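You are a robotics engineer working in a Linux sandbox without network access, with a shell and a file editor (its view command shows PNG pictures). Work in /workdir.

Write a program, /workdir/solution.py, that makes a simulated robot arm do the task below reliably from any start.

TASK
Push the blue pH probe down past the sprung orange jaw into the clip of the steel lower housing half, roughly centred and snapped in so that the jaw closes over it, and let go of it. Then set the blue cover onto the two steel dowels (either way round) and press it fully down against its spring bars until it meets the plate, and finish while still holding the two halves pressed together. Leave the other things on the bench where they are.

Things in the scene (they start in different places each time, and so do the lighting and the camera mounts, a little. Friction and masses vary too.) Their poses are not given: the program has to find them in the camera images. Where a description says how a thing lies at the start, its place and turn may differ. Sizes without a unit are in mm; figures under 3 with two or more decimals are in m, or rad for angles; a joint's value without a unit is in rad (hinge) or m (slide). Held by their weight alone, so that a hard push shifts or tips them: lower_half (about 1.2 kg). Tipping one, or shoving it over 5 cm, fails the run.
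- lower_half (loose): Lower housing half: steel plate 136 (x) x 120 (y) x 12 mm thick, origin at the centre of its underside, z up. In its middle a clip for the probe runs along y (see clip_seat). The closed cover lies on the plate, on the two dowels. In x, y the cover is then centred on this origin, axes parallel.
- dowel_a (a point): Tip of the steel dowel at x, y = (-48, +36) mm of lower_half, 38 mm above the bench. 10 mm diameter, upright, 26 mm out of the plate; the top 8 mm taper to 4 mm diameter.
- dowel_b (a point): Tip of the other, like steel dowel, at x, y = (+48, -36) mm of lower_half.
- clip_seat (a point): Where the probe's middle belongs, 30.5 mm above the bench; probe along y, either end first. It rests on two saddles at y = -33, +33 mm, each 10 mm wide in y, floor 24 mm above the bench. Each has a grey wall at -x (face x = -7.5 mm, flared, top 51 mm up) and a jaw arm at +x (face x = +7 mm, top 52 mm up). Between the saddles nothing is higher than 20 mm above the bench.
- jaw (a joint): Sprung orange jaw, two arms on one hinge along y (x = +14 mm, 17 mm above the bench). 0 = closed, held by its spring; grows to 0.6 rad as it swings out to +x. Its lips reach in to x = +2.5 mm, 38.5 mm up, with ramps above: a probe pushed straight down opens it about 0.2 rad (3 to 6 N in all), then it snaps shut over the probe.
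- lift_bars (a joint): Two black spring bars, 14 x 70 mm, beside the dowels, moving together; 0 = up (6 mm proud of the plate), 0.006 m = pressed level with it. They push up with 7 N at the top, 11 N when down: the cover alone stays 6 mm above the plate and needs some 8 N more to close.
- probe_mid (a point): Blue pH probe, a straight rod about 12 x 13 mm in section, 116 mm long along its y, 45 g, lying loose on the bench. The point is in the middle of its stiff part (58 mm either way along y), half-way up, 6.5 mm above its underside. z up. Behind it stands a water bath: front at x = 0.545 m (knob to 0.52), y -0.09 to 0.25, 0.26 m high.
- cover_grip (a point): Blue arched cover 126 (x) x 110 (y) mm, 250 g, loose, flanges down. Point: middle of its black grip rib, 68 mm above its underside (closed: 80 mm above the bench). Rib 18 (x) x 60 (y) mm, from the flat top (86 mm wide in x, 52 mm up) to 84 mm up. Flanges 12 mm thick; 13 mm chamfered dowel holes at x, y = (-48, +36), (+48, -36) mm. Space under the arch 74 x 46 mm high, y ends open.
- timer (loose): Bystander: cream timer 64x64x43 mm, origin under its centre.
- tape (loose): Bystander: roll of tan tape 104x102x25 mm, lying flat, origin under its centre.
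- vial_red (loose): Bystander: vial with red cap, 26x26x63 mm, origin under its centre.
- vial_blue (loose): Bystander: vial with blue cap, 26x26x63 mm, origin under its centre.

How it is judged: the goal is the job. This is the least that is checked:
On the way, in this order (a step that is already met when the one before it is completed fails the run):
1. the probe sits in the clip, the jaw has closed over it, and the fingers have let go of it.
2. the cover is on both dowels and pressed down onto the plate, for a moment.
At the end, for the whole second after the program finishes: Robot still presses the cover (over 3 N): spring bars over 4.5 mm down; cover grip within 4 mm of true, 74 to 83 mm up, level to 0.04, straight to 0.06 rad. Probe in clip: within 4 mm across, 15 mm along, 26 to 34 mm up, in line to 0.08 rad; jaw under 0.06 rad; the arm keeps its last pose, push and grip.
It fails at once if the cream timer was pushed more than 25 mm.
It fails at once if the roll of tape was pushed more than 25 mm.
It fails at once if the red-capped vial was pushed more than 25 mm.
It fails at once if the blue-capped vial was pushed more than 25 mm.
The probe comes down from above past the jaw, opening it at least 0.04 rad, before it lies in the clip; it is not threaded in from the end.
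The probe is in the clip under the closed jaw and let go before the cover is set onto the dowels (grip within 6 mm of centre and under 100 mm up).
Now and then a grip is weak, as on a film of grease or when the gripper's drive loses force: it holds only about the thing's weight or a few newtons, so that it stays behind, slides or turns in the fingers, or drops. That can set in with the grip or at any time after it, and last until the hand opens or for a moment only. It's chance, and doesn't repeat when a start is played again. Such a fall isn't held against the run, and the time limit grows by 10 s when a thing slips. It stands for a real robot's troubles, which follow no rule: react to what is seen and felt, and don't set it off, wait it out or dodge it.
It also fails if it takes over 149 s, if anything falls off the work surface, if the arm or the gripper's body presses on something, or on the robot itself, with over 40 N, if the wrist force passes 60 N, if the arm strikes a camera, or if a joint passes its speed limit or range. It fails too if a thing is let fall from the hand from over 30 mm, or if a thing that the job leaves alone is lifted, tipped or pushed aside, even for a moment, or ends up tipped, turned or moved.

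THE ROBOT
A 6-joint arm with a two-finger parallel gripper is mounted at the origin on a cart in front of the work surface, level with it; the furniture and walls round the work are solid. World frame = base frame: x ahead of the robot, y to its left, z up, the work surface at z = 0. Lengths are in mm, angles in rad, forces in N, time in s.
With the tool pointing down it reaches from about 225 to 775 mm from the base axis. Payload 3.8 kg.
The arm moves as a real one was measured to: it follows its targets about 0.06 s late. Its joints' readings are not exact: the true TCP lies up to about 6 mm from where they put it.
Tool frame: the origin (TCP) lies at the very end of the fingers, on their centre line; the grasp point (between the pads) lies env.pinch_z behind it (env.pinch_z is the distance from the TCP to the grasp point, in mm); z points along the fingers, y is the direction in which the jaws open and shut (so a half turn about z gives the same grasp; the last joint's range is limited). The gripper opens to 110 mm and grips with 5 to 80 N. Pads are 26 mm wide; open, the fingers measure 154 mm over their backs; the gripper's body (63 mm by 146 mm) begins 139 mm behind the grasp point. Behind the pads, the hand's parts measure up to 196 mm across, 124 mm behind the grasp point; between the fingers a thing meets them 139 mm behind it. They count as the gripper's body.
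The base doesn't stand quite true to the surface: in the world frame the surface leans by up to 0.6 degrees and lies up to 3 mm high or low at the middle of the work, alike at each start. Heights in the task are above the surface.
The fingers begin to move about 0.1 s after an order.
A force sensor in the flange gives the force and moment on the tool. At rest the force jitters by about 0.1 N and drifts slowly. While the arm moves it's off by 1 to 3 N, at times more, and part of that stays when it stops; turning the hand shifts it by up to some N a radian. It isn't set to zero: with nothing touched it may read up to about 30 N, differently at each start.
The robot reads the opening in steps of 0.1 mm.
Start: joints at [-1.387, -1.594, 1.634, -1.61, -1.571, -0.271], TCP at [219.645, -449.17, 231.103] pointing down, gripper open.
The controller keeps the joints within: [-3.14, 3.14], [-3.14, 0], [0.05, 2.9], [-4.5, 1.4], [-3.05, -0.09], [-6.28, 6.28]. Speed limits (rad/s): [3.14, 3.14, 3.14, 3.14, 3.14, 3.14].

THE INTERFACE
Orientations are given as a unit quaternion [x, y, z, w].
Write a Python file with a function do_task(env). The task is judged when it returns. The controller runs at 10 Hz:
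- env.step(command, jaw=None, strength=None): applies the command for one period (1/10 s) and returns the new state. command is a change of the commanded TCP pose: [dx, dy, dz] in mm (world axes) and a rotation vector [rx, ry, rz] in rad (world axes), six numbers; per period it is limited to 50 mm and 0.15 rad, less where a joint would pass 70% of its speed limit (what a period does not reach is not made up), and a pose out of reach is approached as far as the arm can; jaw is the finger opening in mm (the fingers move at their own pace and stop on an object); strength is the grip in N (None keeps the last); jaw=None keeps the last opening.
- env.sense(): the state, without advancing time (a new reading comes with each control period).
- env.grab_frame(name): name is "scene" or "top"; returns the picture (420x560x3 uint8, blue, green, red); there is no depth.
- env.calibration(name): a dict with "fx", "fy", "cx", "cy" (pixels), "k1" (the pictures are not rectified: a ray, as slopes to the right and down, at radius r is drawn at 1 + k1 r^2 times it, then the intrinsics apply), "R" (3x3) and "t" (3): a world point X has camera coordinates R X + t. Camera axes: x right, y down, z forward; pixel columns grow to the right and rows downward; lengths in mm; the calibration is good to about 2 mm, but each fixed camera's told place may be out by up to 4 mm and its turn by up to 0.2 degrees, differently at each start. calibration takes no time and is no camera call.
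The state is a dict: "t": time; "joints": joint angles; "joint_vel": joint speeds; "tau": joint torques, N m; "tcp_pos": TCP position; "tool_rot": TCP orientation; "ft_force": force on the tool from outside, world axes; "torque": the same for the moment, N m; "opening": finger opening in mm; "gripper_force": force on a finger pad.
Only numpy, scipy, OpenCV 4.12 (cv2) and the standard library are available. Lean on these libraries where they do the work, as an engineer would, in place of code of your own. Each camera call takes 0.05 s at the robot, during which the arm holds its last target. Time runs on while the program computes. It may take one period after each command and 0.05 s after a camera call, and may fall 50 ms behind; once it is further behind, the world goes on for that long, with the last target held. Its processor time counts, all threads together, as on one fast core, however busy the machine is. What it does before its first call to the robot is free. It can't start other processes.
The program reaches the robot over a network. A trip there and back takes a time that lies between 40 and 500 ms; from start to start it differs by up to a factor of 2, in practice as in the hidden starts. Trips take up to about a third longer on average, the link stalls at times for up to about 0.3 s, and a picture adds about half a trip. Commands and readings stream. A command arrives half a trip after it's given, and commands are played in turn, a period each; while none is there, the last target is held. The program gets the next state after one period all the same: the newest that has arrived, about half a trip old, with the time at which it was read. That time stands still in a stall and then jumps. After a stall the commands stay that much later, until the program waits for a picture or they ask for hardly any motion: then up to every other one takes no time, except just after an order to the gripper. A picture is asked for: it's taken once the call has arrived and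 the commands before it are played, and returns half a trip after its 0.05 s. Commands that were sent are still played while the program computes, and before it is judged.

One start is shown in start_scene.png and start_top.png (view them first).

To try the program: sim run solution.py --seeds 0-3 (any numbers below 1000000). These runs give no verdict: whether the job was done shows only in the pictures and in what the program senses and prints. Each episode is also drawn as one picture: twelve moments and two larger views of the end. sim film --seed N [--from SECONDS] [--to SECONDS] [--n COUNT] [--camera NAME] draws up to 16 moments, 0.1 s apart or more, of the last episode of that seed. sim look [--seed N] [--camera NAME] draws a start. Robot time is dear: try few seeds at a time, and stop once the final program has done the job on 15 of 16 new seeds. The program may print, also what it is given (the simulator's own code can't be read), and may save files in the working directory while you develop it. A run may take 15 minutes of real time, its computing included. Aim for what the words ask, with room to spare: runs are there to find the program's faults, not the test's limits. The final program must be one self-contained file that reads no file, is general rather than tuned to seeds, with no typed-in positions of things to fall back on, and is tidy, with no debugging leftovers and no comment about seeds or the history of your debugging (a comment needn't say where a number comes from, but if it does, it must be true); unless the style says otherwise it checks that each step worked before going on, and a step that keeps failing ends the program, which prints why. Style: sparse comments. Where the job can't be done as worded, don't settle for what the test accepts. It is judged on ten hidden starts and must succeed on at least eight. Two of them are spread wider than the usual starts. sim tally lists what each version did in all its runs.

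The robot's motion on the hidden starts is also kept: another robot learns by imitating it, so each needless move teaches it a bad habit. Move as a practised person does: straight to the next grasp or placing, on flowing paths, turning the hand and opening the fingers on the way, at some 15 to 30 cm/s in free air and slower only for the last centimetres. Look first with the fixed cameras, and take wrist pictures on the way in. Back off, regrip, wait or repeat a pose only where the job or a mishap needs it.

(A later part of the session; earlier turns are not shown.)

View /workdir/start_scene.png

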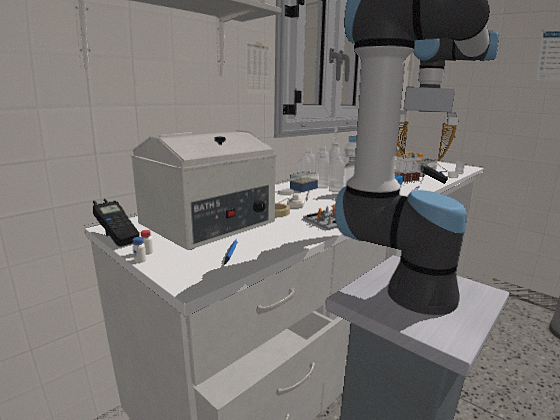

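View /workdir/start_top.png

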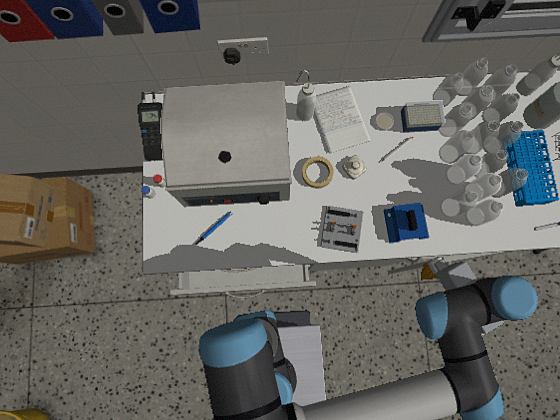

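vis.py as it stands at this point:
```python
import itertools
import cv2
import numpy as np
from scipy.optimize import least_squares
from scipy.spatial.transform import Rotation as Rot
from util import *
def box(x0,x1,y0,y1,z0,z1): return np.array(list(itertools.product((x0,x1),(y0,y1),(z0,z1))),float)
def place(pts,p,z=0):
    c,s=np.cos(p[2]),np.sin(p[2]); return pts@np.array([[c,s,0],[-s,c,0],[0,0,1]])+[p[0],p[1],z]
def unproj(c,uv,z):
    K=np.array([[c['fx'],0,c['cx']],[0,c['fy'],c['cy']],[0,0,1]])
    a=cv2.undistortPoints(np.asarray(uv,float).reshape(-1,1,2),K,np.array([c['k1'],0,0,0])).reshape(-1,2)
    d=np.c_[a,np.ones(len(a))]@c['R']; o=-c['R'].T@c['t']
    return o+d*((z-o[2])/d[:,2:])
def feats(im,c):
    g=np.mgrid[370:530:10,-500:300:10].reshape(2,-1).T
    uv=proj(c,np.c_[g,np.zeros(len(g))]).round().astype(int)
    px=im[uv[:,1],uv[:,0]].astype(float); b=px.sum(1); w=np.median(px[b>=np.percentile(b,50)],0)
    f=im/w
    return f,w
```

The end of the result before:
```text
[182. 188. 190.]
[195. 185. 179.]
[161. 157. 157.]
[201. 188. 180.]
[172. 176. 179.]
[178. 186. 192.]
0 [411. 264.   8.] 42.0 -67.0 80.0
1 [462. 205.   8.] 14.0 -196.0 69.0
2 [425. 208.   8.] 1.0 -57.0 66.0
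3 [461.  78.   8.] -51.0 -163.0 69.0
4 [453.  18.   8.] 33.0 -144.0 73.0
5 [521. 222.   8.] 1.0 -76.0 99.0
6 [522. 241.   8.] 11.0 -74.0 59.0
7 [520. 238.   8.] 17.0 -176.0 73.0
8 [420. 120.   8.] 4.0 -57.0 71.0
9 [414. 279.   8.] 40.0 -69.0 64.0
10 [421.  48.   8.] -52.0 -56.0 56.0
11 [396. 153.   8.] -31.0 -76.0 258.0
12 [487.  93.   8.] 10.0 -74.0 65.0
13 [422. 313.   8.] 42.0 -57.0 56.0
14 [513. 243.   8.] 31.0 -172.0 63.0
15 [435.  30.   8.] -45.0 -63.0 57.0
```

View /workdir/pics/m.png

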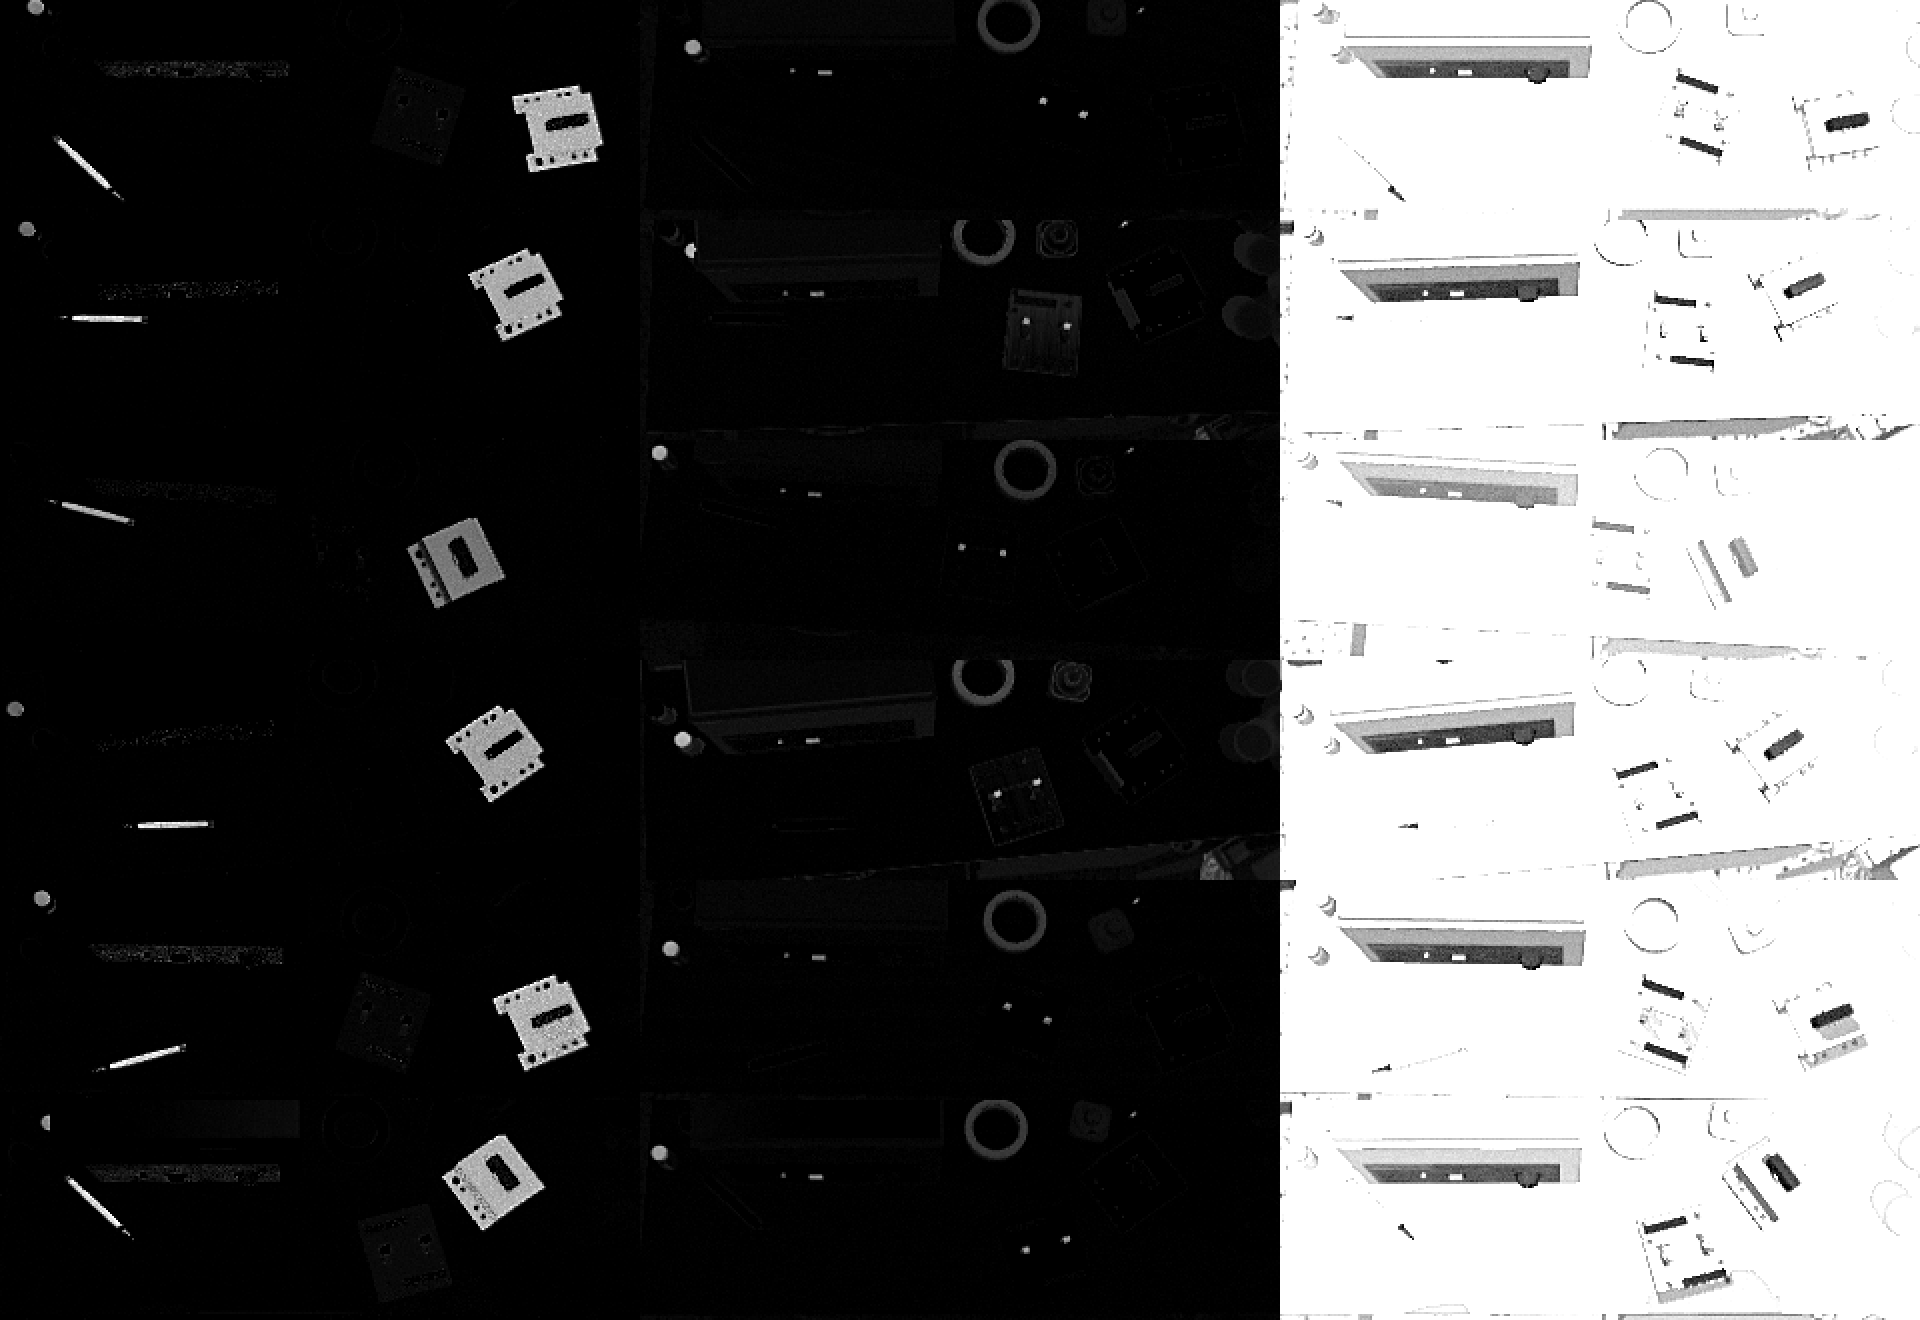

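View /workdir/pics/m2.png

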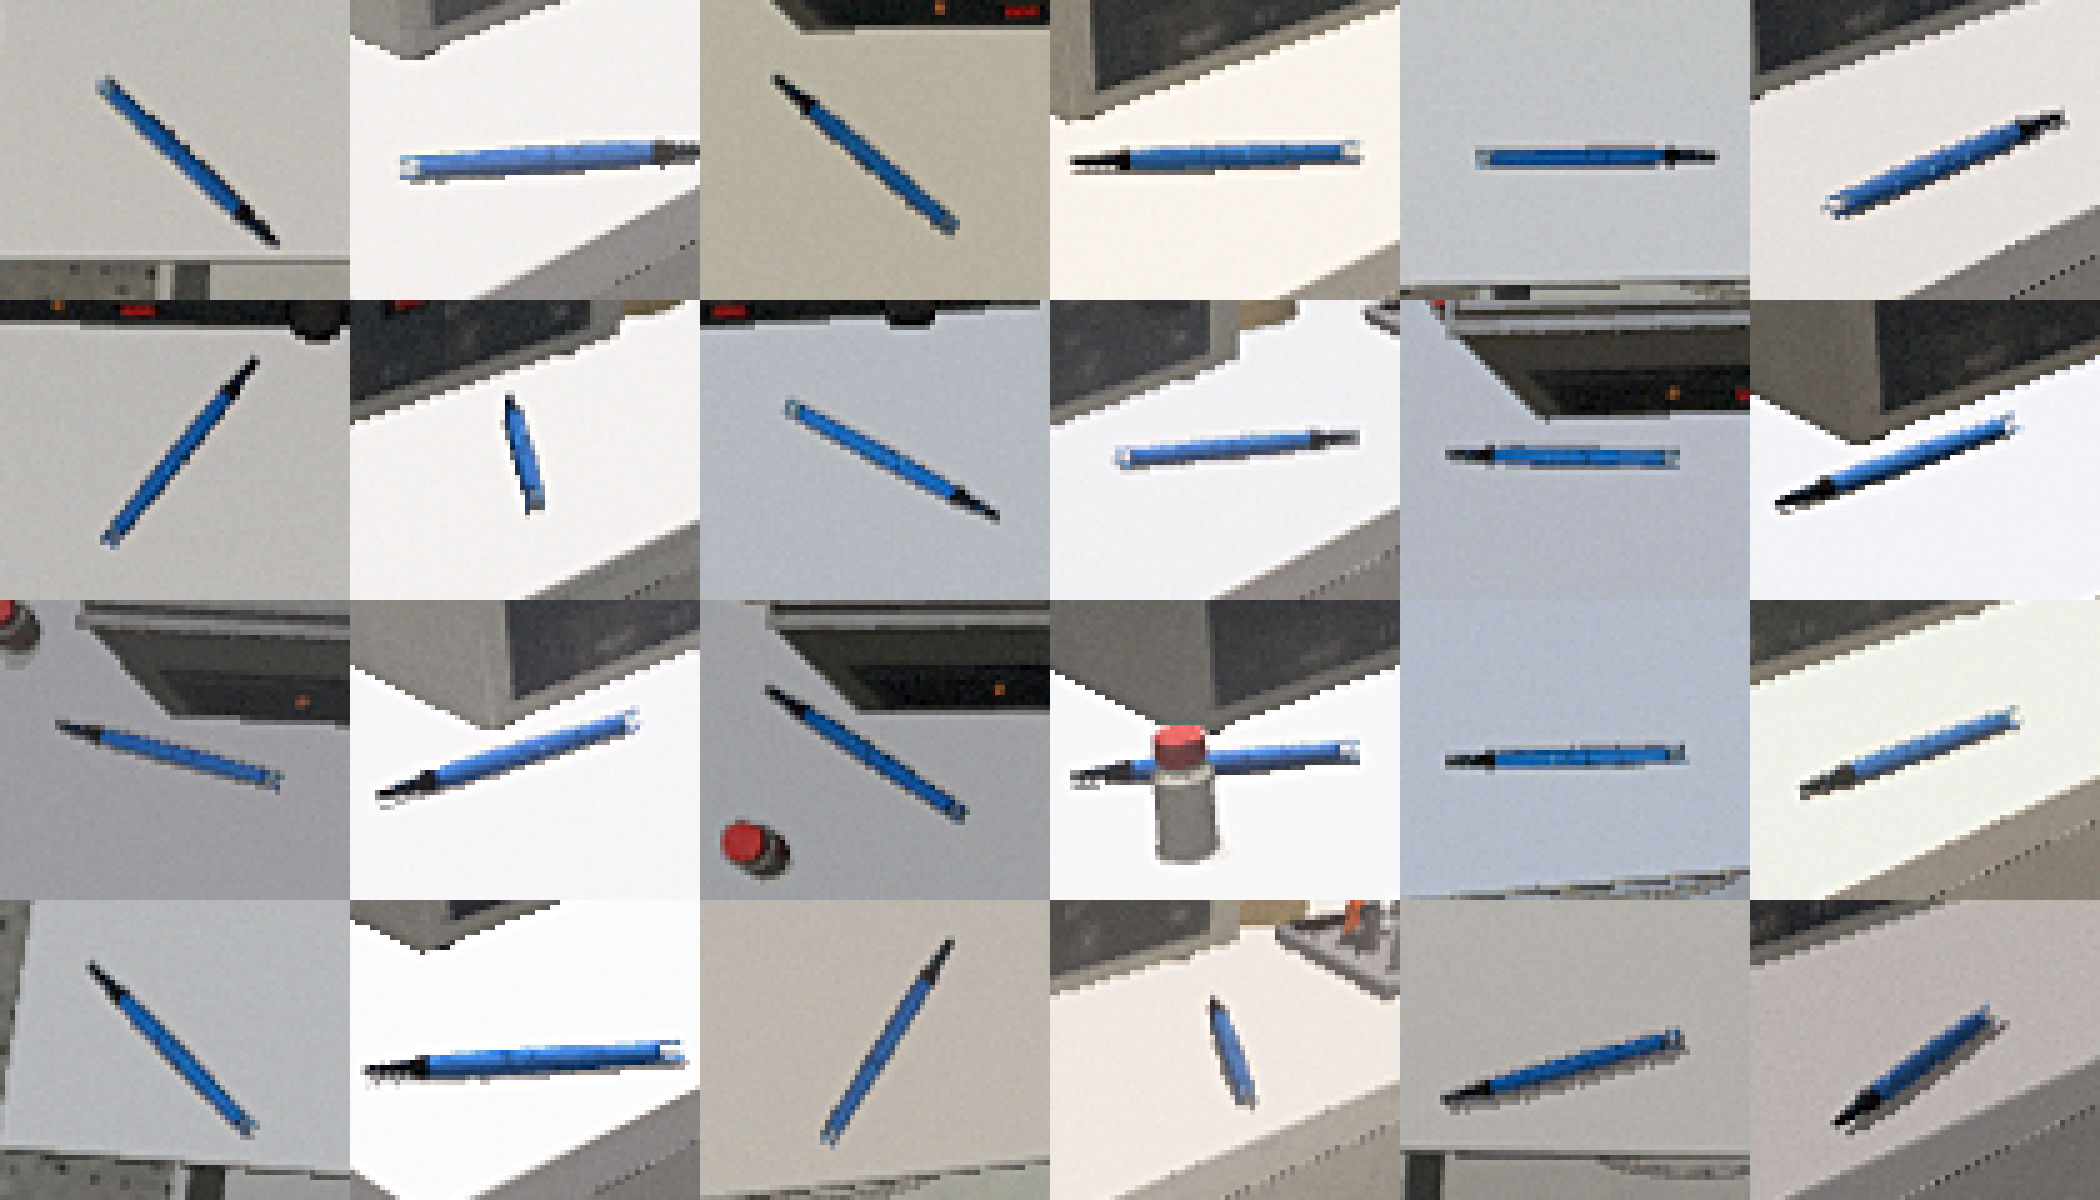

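```bash
cd /workdir; cat >> vis.py <<'E'
def cover_of(c,pts,pix,grow=0):
    h=cv2.convexHull(proj(c,pts).astype(np.float32),returnPoints=False)[:,0]
    h=proj(c,pts)[h]
    e=np.roll(h,-1,0)-h; n=np.c_[e[:,1],-e[:,0]]/np.linalg.norm(e,axis=1)[:,None]
    d=(pix@n.T-(h*n).sum(1)).max(1)
    return np.clip(.5-(d-grow)/1.5,0,1)
def roi(c,pts,m=4):
    uv=proj(c,pts); a=np.floor(uv.min(0)-m).astype(int); b=np.ceil(uv.max(0)+m).astype(int)
    v,u=np.mgrid[a[1]:b[1],a[0]:b[0]]; return np.c_[u.ravel(),v.ravel()],u.shape
E
cat > t1.py <<'E'
from vis import *
np.set_printoptions(precision=2,suppress=True,linewidth=200)
o=[];A=[]
for s in range(16):
    d=load(s); c=d['ctop']; f,w=feats(d['top'],c); B,G,R=f.transpose(2,0,1)
    og=R-(B+G)/2
    n,l,st,ce=cv2.connectedComponentsWithStats((og>.25).astype(np.uint8))
    P=unproj(c,ce[1:],48); P=P[(P[:,0]>340)&(P[:,0]<640)&(P[:,1]<-100)&(P[:,1]>-400)&(st[1:,4]>4)]
    P=P[np.argsort(P[:,1])]; assert len(P)==2,P
    a=P[1]-P[0]; yaw=np.arctan2(-a[0],a[1]); m=P.mean(0)
    p0=[m[0]-9*np.cos(yaw),m[1]-9*np.sin(yaw),yaw]
    pix,sh=roi(c,place(box(-68,68,-60,60,0,12),p0))
    g=f.mean(2)[pix[:,1],pix[:,0]]
    lo=np.percentile(g,4); dark=np.clip((lo+.3-g)/.25,0,1); orr=np.clip(og[pix[:,1],pix[:,0]]/.5,0,1)
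    def mod(q):
        bx,by,ox0,ox1,oy=q[3:8]
        bars=sum(cover_of(c,place(box(k*bx-7,k*bx+7,k*by-35,k*by+35,12,18),q),pix,q[8]) for k in(1,-1))
        arms=sum(cover_of(c,place(box(ox0,ox1,k*oy-5,k*oy+5,30,52),q),pix) for k in(1,-1))
        return bars,arms
    def res(q):
        b,a=mod(q); return np.r_[b-dark,a-orr]
    r=least_squares(res,p0+[48,14,4,16,33,0],loss='soft_l1',f_scale=.3,x_scale=[1,1,.02,1,1,1,1,1,.3])
    q=r.x; b,a=mod(q); print(s,np.linalg.norm(P[1]-P[0]).round(1),q,(q[:3]-p0)*[1,1,57],lo.round(2)); A.append(q)
    im=cv2.resize(d['top'][pix[:,1],pix[:,0]].reshape(*sh,3),None,fx=8,fy=8,interpolation=0)
    for pts in (box(-68,68,-60,60,12,12),[[-48,36,38],[48,-36,38]]):
        for u in proj(c,place(np.array(pts),q)): cv2.circle(im,tuple(((u-pix[0]+.5)*8).astype(int)),3,(0,0,255),-1)
    o.append(cv2.resize(im,(480,480)))
print(np.mean(A,0),np.std(A,0))
cv2.imwrite('pics/m.png',tile(o,4))
E
python3 t1.py
```

View /workdir/pics/m.png

```text
0 65.4 [ 490.26 -267.9    -0.34   48.07   18.06    4.71   10.5    33.05   -0.35] [ 2.76 -1.59 -0.13] 0.14
1 65.8 [ 434.11 -225.55    0.31   47.85   18.73    3.96   11.11   32.91   -0.33] [ 2.74  0.14 -0.72] 0.13
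2 65.5 [ 488.83 -264.4    -0.29   48.12   18.3     4.29   10.21   32.9    -0.39] [ 3.07 -1.42 -0.19] 0.1
3 66.1 [ 480.54 -302.2     0.05   48.01   18.69    4.12   10.19   32.75   -0.46] [ 2.92 -0.24  0.52] 0.11
4 65.6 [ 473.8  -278.6    -0.3    48.02   17.93    4.38   10.73   32.94   -0.47] [ 2.78 -1.1  -0.13] 0.12
Traceback (most recent call last):
  File "/workdir/t1.py", line 9, in <module>
    P=P[np.argsort(P[:,1])]; assert len(P)==2,P
                                    ^^^^^^^^^
AssertionError: [[ 481.7  -294.07   48.  ]
 [ 492.56 -229.04   48.  ]
 [ 606.69 -187.46   48.  ]]
```

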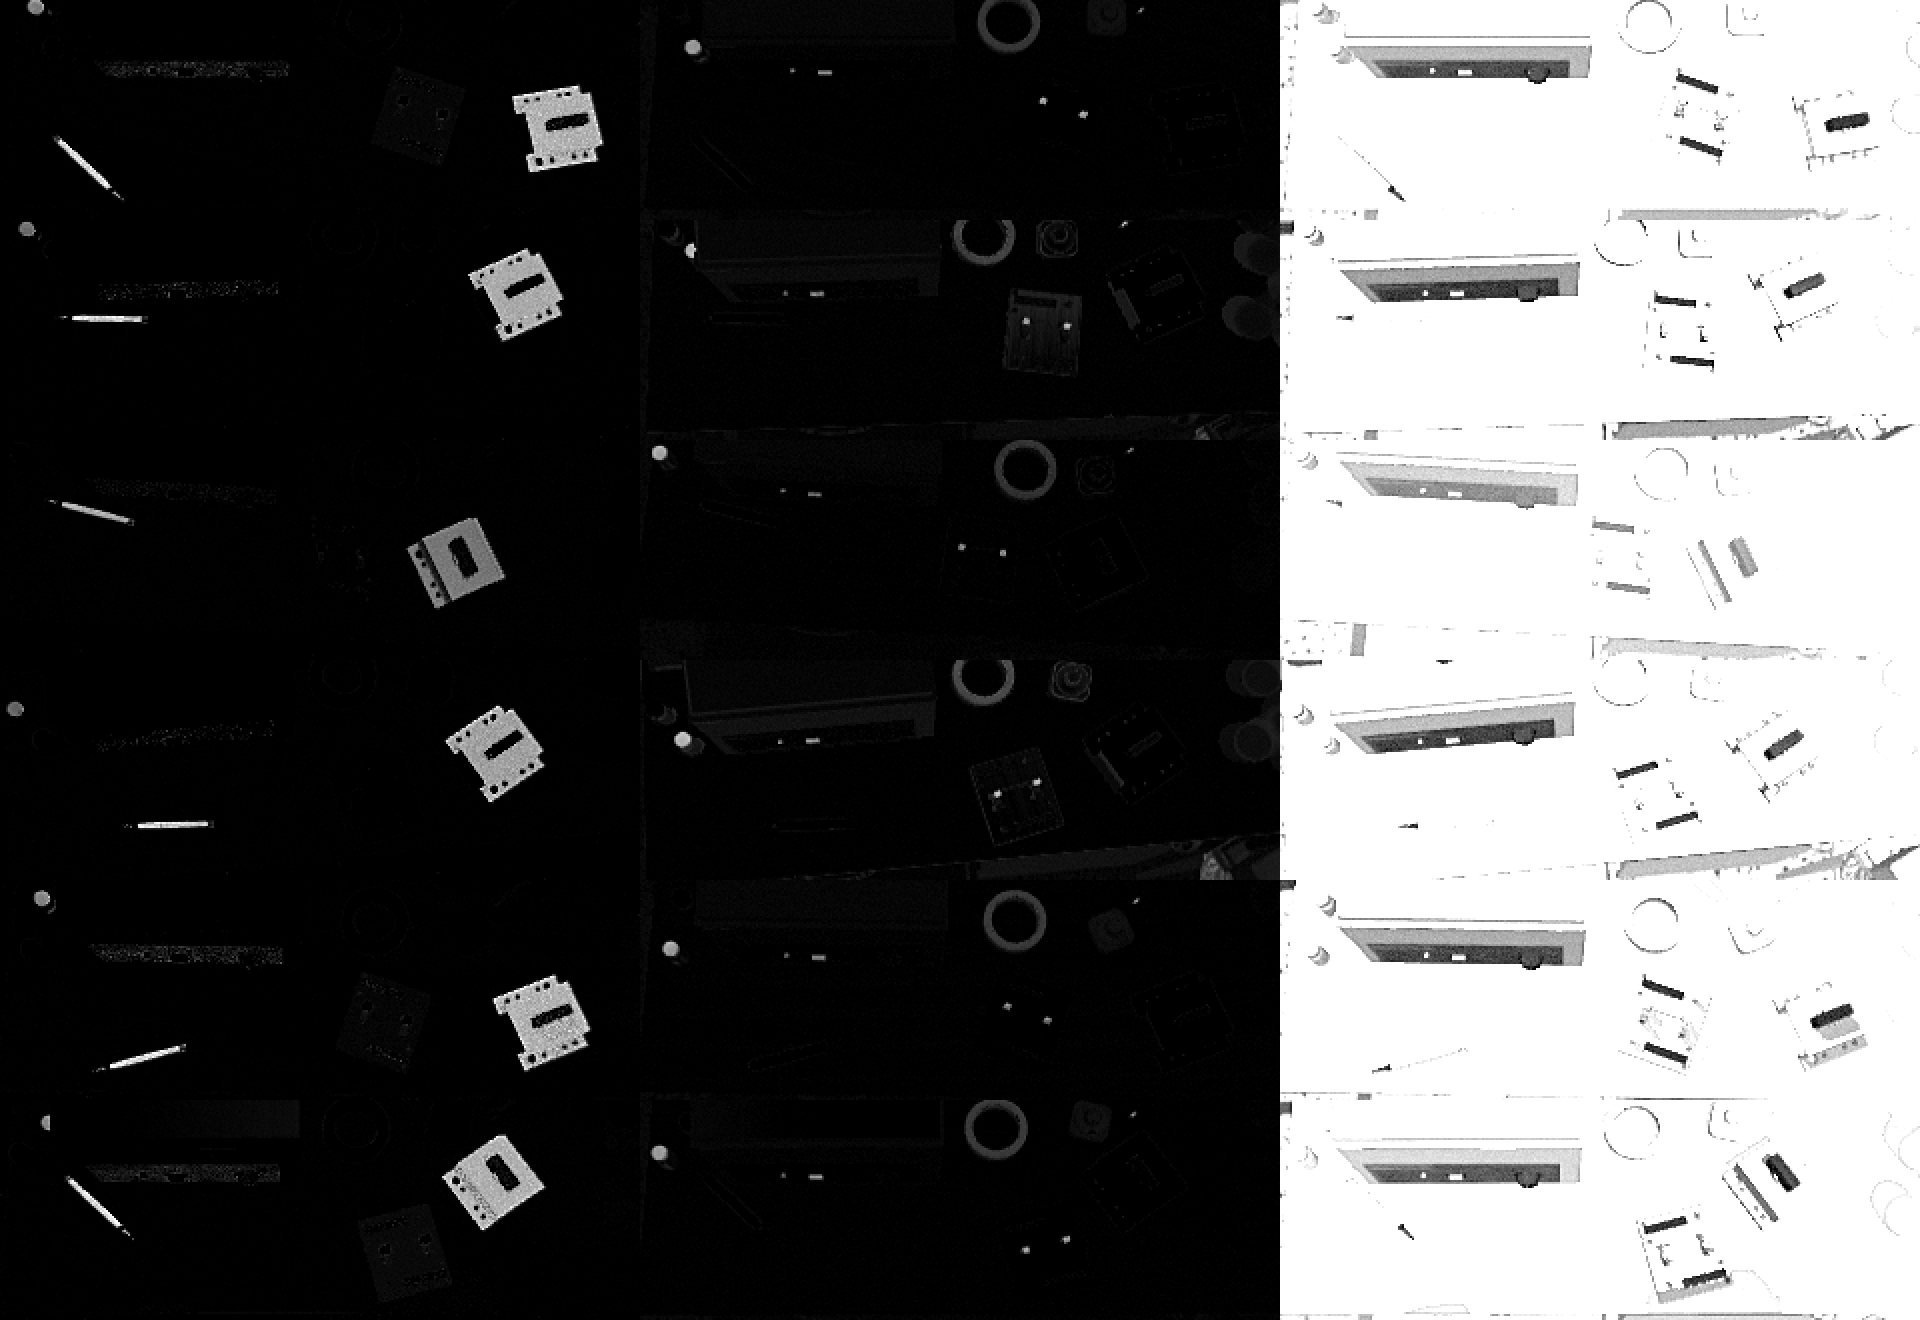

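```bash
cd /workdir; sed -i 's|og=R-(B+G)/2|og=(R-G)*1.3|' t1.py; python3 t1.py
cat > t2.py <<'E'
from vis import *
np.set_printoptions(precision=2,suppress=True,linewidth=200)
o=[];A=[]
for s in range(16):
    d=load(s); c=d['ctop']; f,w=feats(d['top'],c); B,G,R=f.transpose(2,0,1)
    bl=(B-R)/(B+R+.15)
    n,l,st,ce=cv2.connectedComponentsWithStats((bl>.25).astype(np.uint8))
    P=unproj(c,ce,35); k=[i for i in range(1,n) if st[i,4]>600 and 340<P[i,0]<700 and -600<P[i,1]<0][0]
    pix,sh=roi(c,place(box(-85,85,-85,85,0,50),[*P[k,:2],0]),0)
    ob=np.clip(bl[pix[:,1],pix[:,0]]/np.median(bl[l==k]),0,1)
    def mod(q):
        u=np.max([cover_of(c,place(b,q,q[5]),pix,q[3]) for b in (box(37,63,-55,55,0,12),box(-63,-37,-55,55,0,12),box(37,43,-55,55,0,52),box(-43,-37,-55,55,0,52),box(-43,43,-55,55,46,52))],0)
        return u*(1-cover_of(c,place(box(-9,9,-30,30,52,84),q,q[5]),pix,q[4]))
    q0=min(([*P[k,:2],a,0,0,0] for a in np.arange(0,np.pi,.2)),key=lambda q:np.abs(mod(q)-ob).sum())
    r=least_squares(lambda q:np.r_[mod(q)-ob,q[5]*100],q0,loss='soft_l1',f_scale=.2,x_scale=[1,1,.02,.3,.3,1]); q=r.x; print(s,q,r.cost,r.nfev,st[k,4])
    o.append(cv2.resize(np.clip(128+127*(mod(q)-ob),0,255).astype(np.uint8).reshape(sh),(300,300),interpolation=0))
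cv2.imwrite('pics/m2.png',tile(o,4))
E
python3 t2.py
```

View /workdir/pics/m.png

View /workdir/pics/m2.png

```text
0 65.7 [ 490.26 -267.9    -0.34   48.06   18.07    4.68   10.6    33.02   -0.35] [ 2.45 -1.67  0.32] 0.14
1 65.6 [ 434.08 -225.45    0.31   47.87   18.55    4.11   11.15   32.82   -0.32] [2.22 0.   0.27] 0.13
2 65.5 [ 488.83 -264.4    -0.29   48.14   18.26    4.3    10.28   32.94   -0.39] [ 3.07 -1.42 -0.14] 0.1
3 66.1 [ 480.54 -302.17    0.06   48.03   18.64    4.     10.48   32.91   -0.46] [ 2.93 -0.21  0.6 ] 0.11
4 65.7 [ 473.78 -278.65   -0.3    48.01   17.98    4.22   10.84   33.12   -0.47] [ 2.98 -1.19 -0.54] 0.12
5 65.6 [ 481.38 -261.18   -0.16   47.72   18.84    3.96   10.83   32.94   -0.51] [ 2.9  -1.2  -0.04] 0.1
6 66.2 [ 468.91 -167.97   -0.09   48.19   18.46    4.65   10.49   33.55   -0.36] [ 2.57 -0.45  0.58] 0.3
7 65.6 [ 476.42 -175.73   -0.19   48.06   18.29    4.01    9.74   33.05   -0.43] [ 3.26 -1.28  0.47] 0.1
8 64.9 [ 436.86 -214.37    0.2    48.03   18.06    3.65   10.91   32.84   -0.43] [ 3.02 -0.23 -0.2 ] 0.16
9 65.7 [ 443.11 -300.26    0.18   47.88   18.81    4.56   10.72   32.54   -0.39] [ 2.13 -0.04  0.64] 0.12
10 65.8 [ 477.29 -174.32   -0.26   47.75   18.15    4.6    10.17   33.15   -0.28] [ 2.8  -0.96 -0.39] 0.25
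11 65.1 [ 453.54 -221.84   -0.33   47.85   18.18    6.01   11.16   32.88   -0.2 ] [ 1.51 -1.04  0.28] 0.14
12 65.0 [ 438.76 -273.4    -0.23   47.87   18.22    4.4     9.63   32.9    -0.51] [ 3.5  -1.59 -0.51] 0.1
13 65.5 [ 541.86 -169.19   -0.17   47.97   18.62    4.48    9.66   33.04   -0.3 ] [ 3.55 -0.7  -1.35] 0.26
14 65.3 [ 434.43 -251.06    0.26   48.4    17.65    3.4    10.23   32.83   -0.22] [ 2.98  0.26 -0.19] 0.12
15 67.2 [ 462.28 -163.98   -0.32   48.06   18.07    4.95   10.28   33.38   -0.36] [ 2.97 -0.92 -0.34] 0.31
[ 467.65 -231.99   -0.1    47.99   18.3     4.37   10.45   33.     -0.37] [27.24 47.86  0.22  0.17  0.32  0.58  0.47  0.23  0.09]
0 [ 469.17 -486.35    0.17   -0.39   -0.48   -0.  ] 13.074106835150786 6 1199
1 [ 584.85 -356.7     0.84   -0.32   -0.27   -0.  ] 13.808208381395378 8 1135
2 [ 568.64 -442.32    2.32   -0.37   -0.5    -0.  ] 11.524020334229792 9 1066
3 [ 552.69 -453.72    0.13   -0.4    -0.62   -0.  ] 11.046395073588762 7 1146
4 [ 455.36 -450.19    0.3    -0.39   -0.45   -0.  ] 13.604386929386141 8 1196
5 [ 537.86 -450.08    0.39   -0.4    -0.57   -0.  ] 13.066232658122829 7 1095
6 [ 471.99 -357.26    2.04   -0.26   -0.15   -0.  ] 23.536835121110986 7 799
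7 [ 537.64 -378.4     0.54   -0.3    -0.37   -0.  ] 13.74701258643736 8 1154
8 [ 488.97 -415.22    0.49   -0.37   -0.36   -0.  ] 15.382975452753348 9 1114
9 [ 511.89 -459.99    0.73   -0.35   -0.39   -0.  ] 13.431566687875254 7 1138
10 [ 454.53 -378.35    0.63   -0.29   -0.15   -0.  ] 15.448696639339701 6 1111
11 [ 456.89 -472.41    0.39   -0.42   -0.45   -0.  ] 15.133987511408074 6 1185
12 [ 612.95 -309.04    0.1    -0.41   -0.59   -0.  ] 12.203213447582373 8 1062
13 [ 418.28 -386.67    1.67   -0.24   -0.14   -0.  ] 20.744339177961386 8 871
14 [ 549.41 -399.8     2.17   -0.31   -0.53    0.  ] 11.00963425806407 8 1141
15 [ 463.13 -401.18    2.76   -0.34   -0.22   -0.  ] 24.27845871024947 7 862
```

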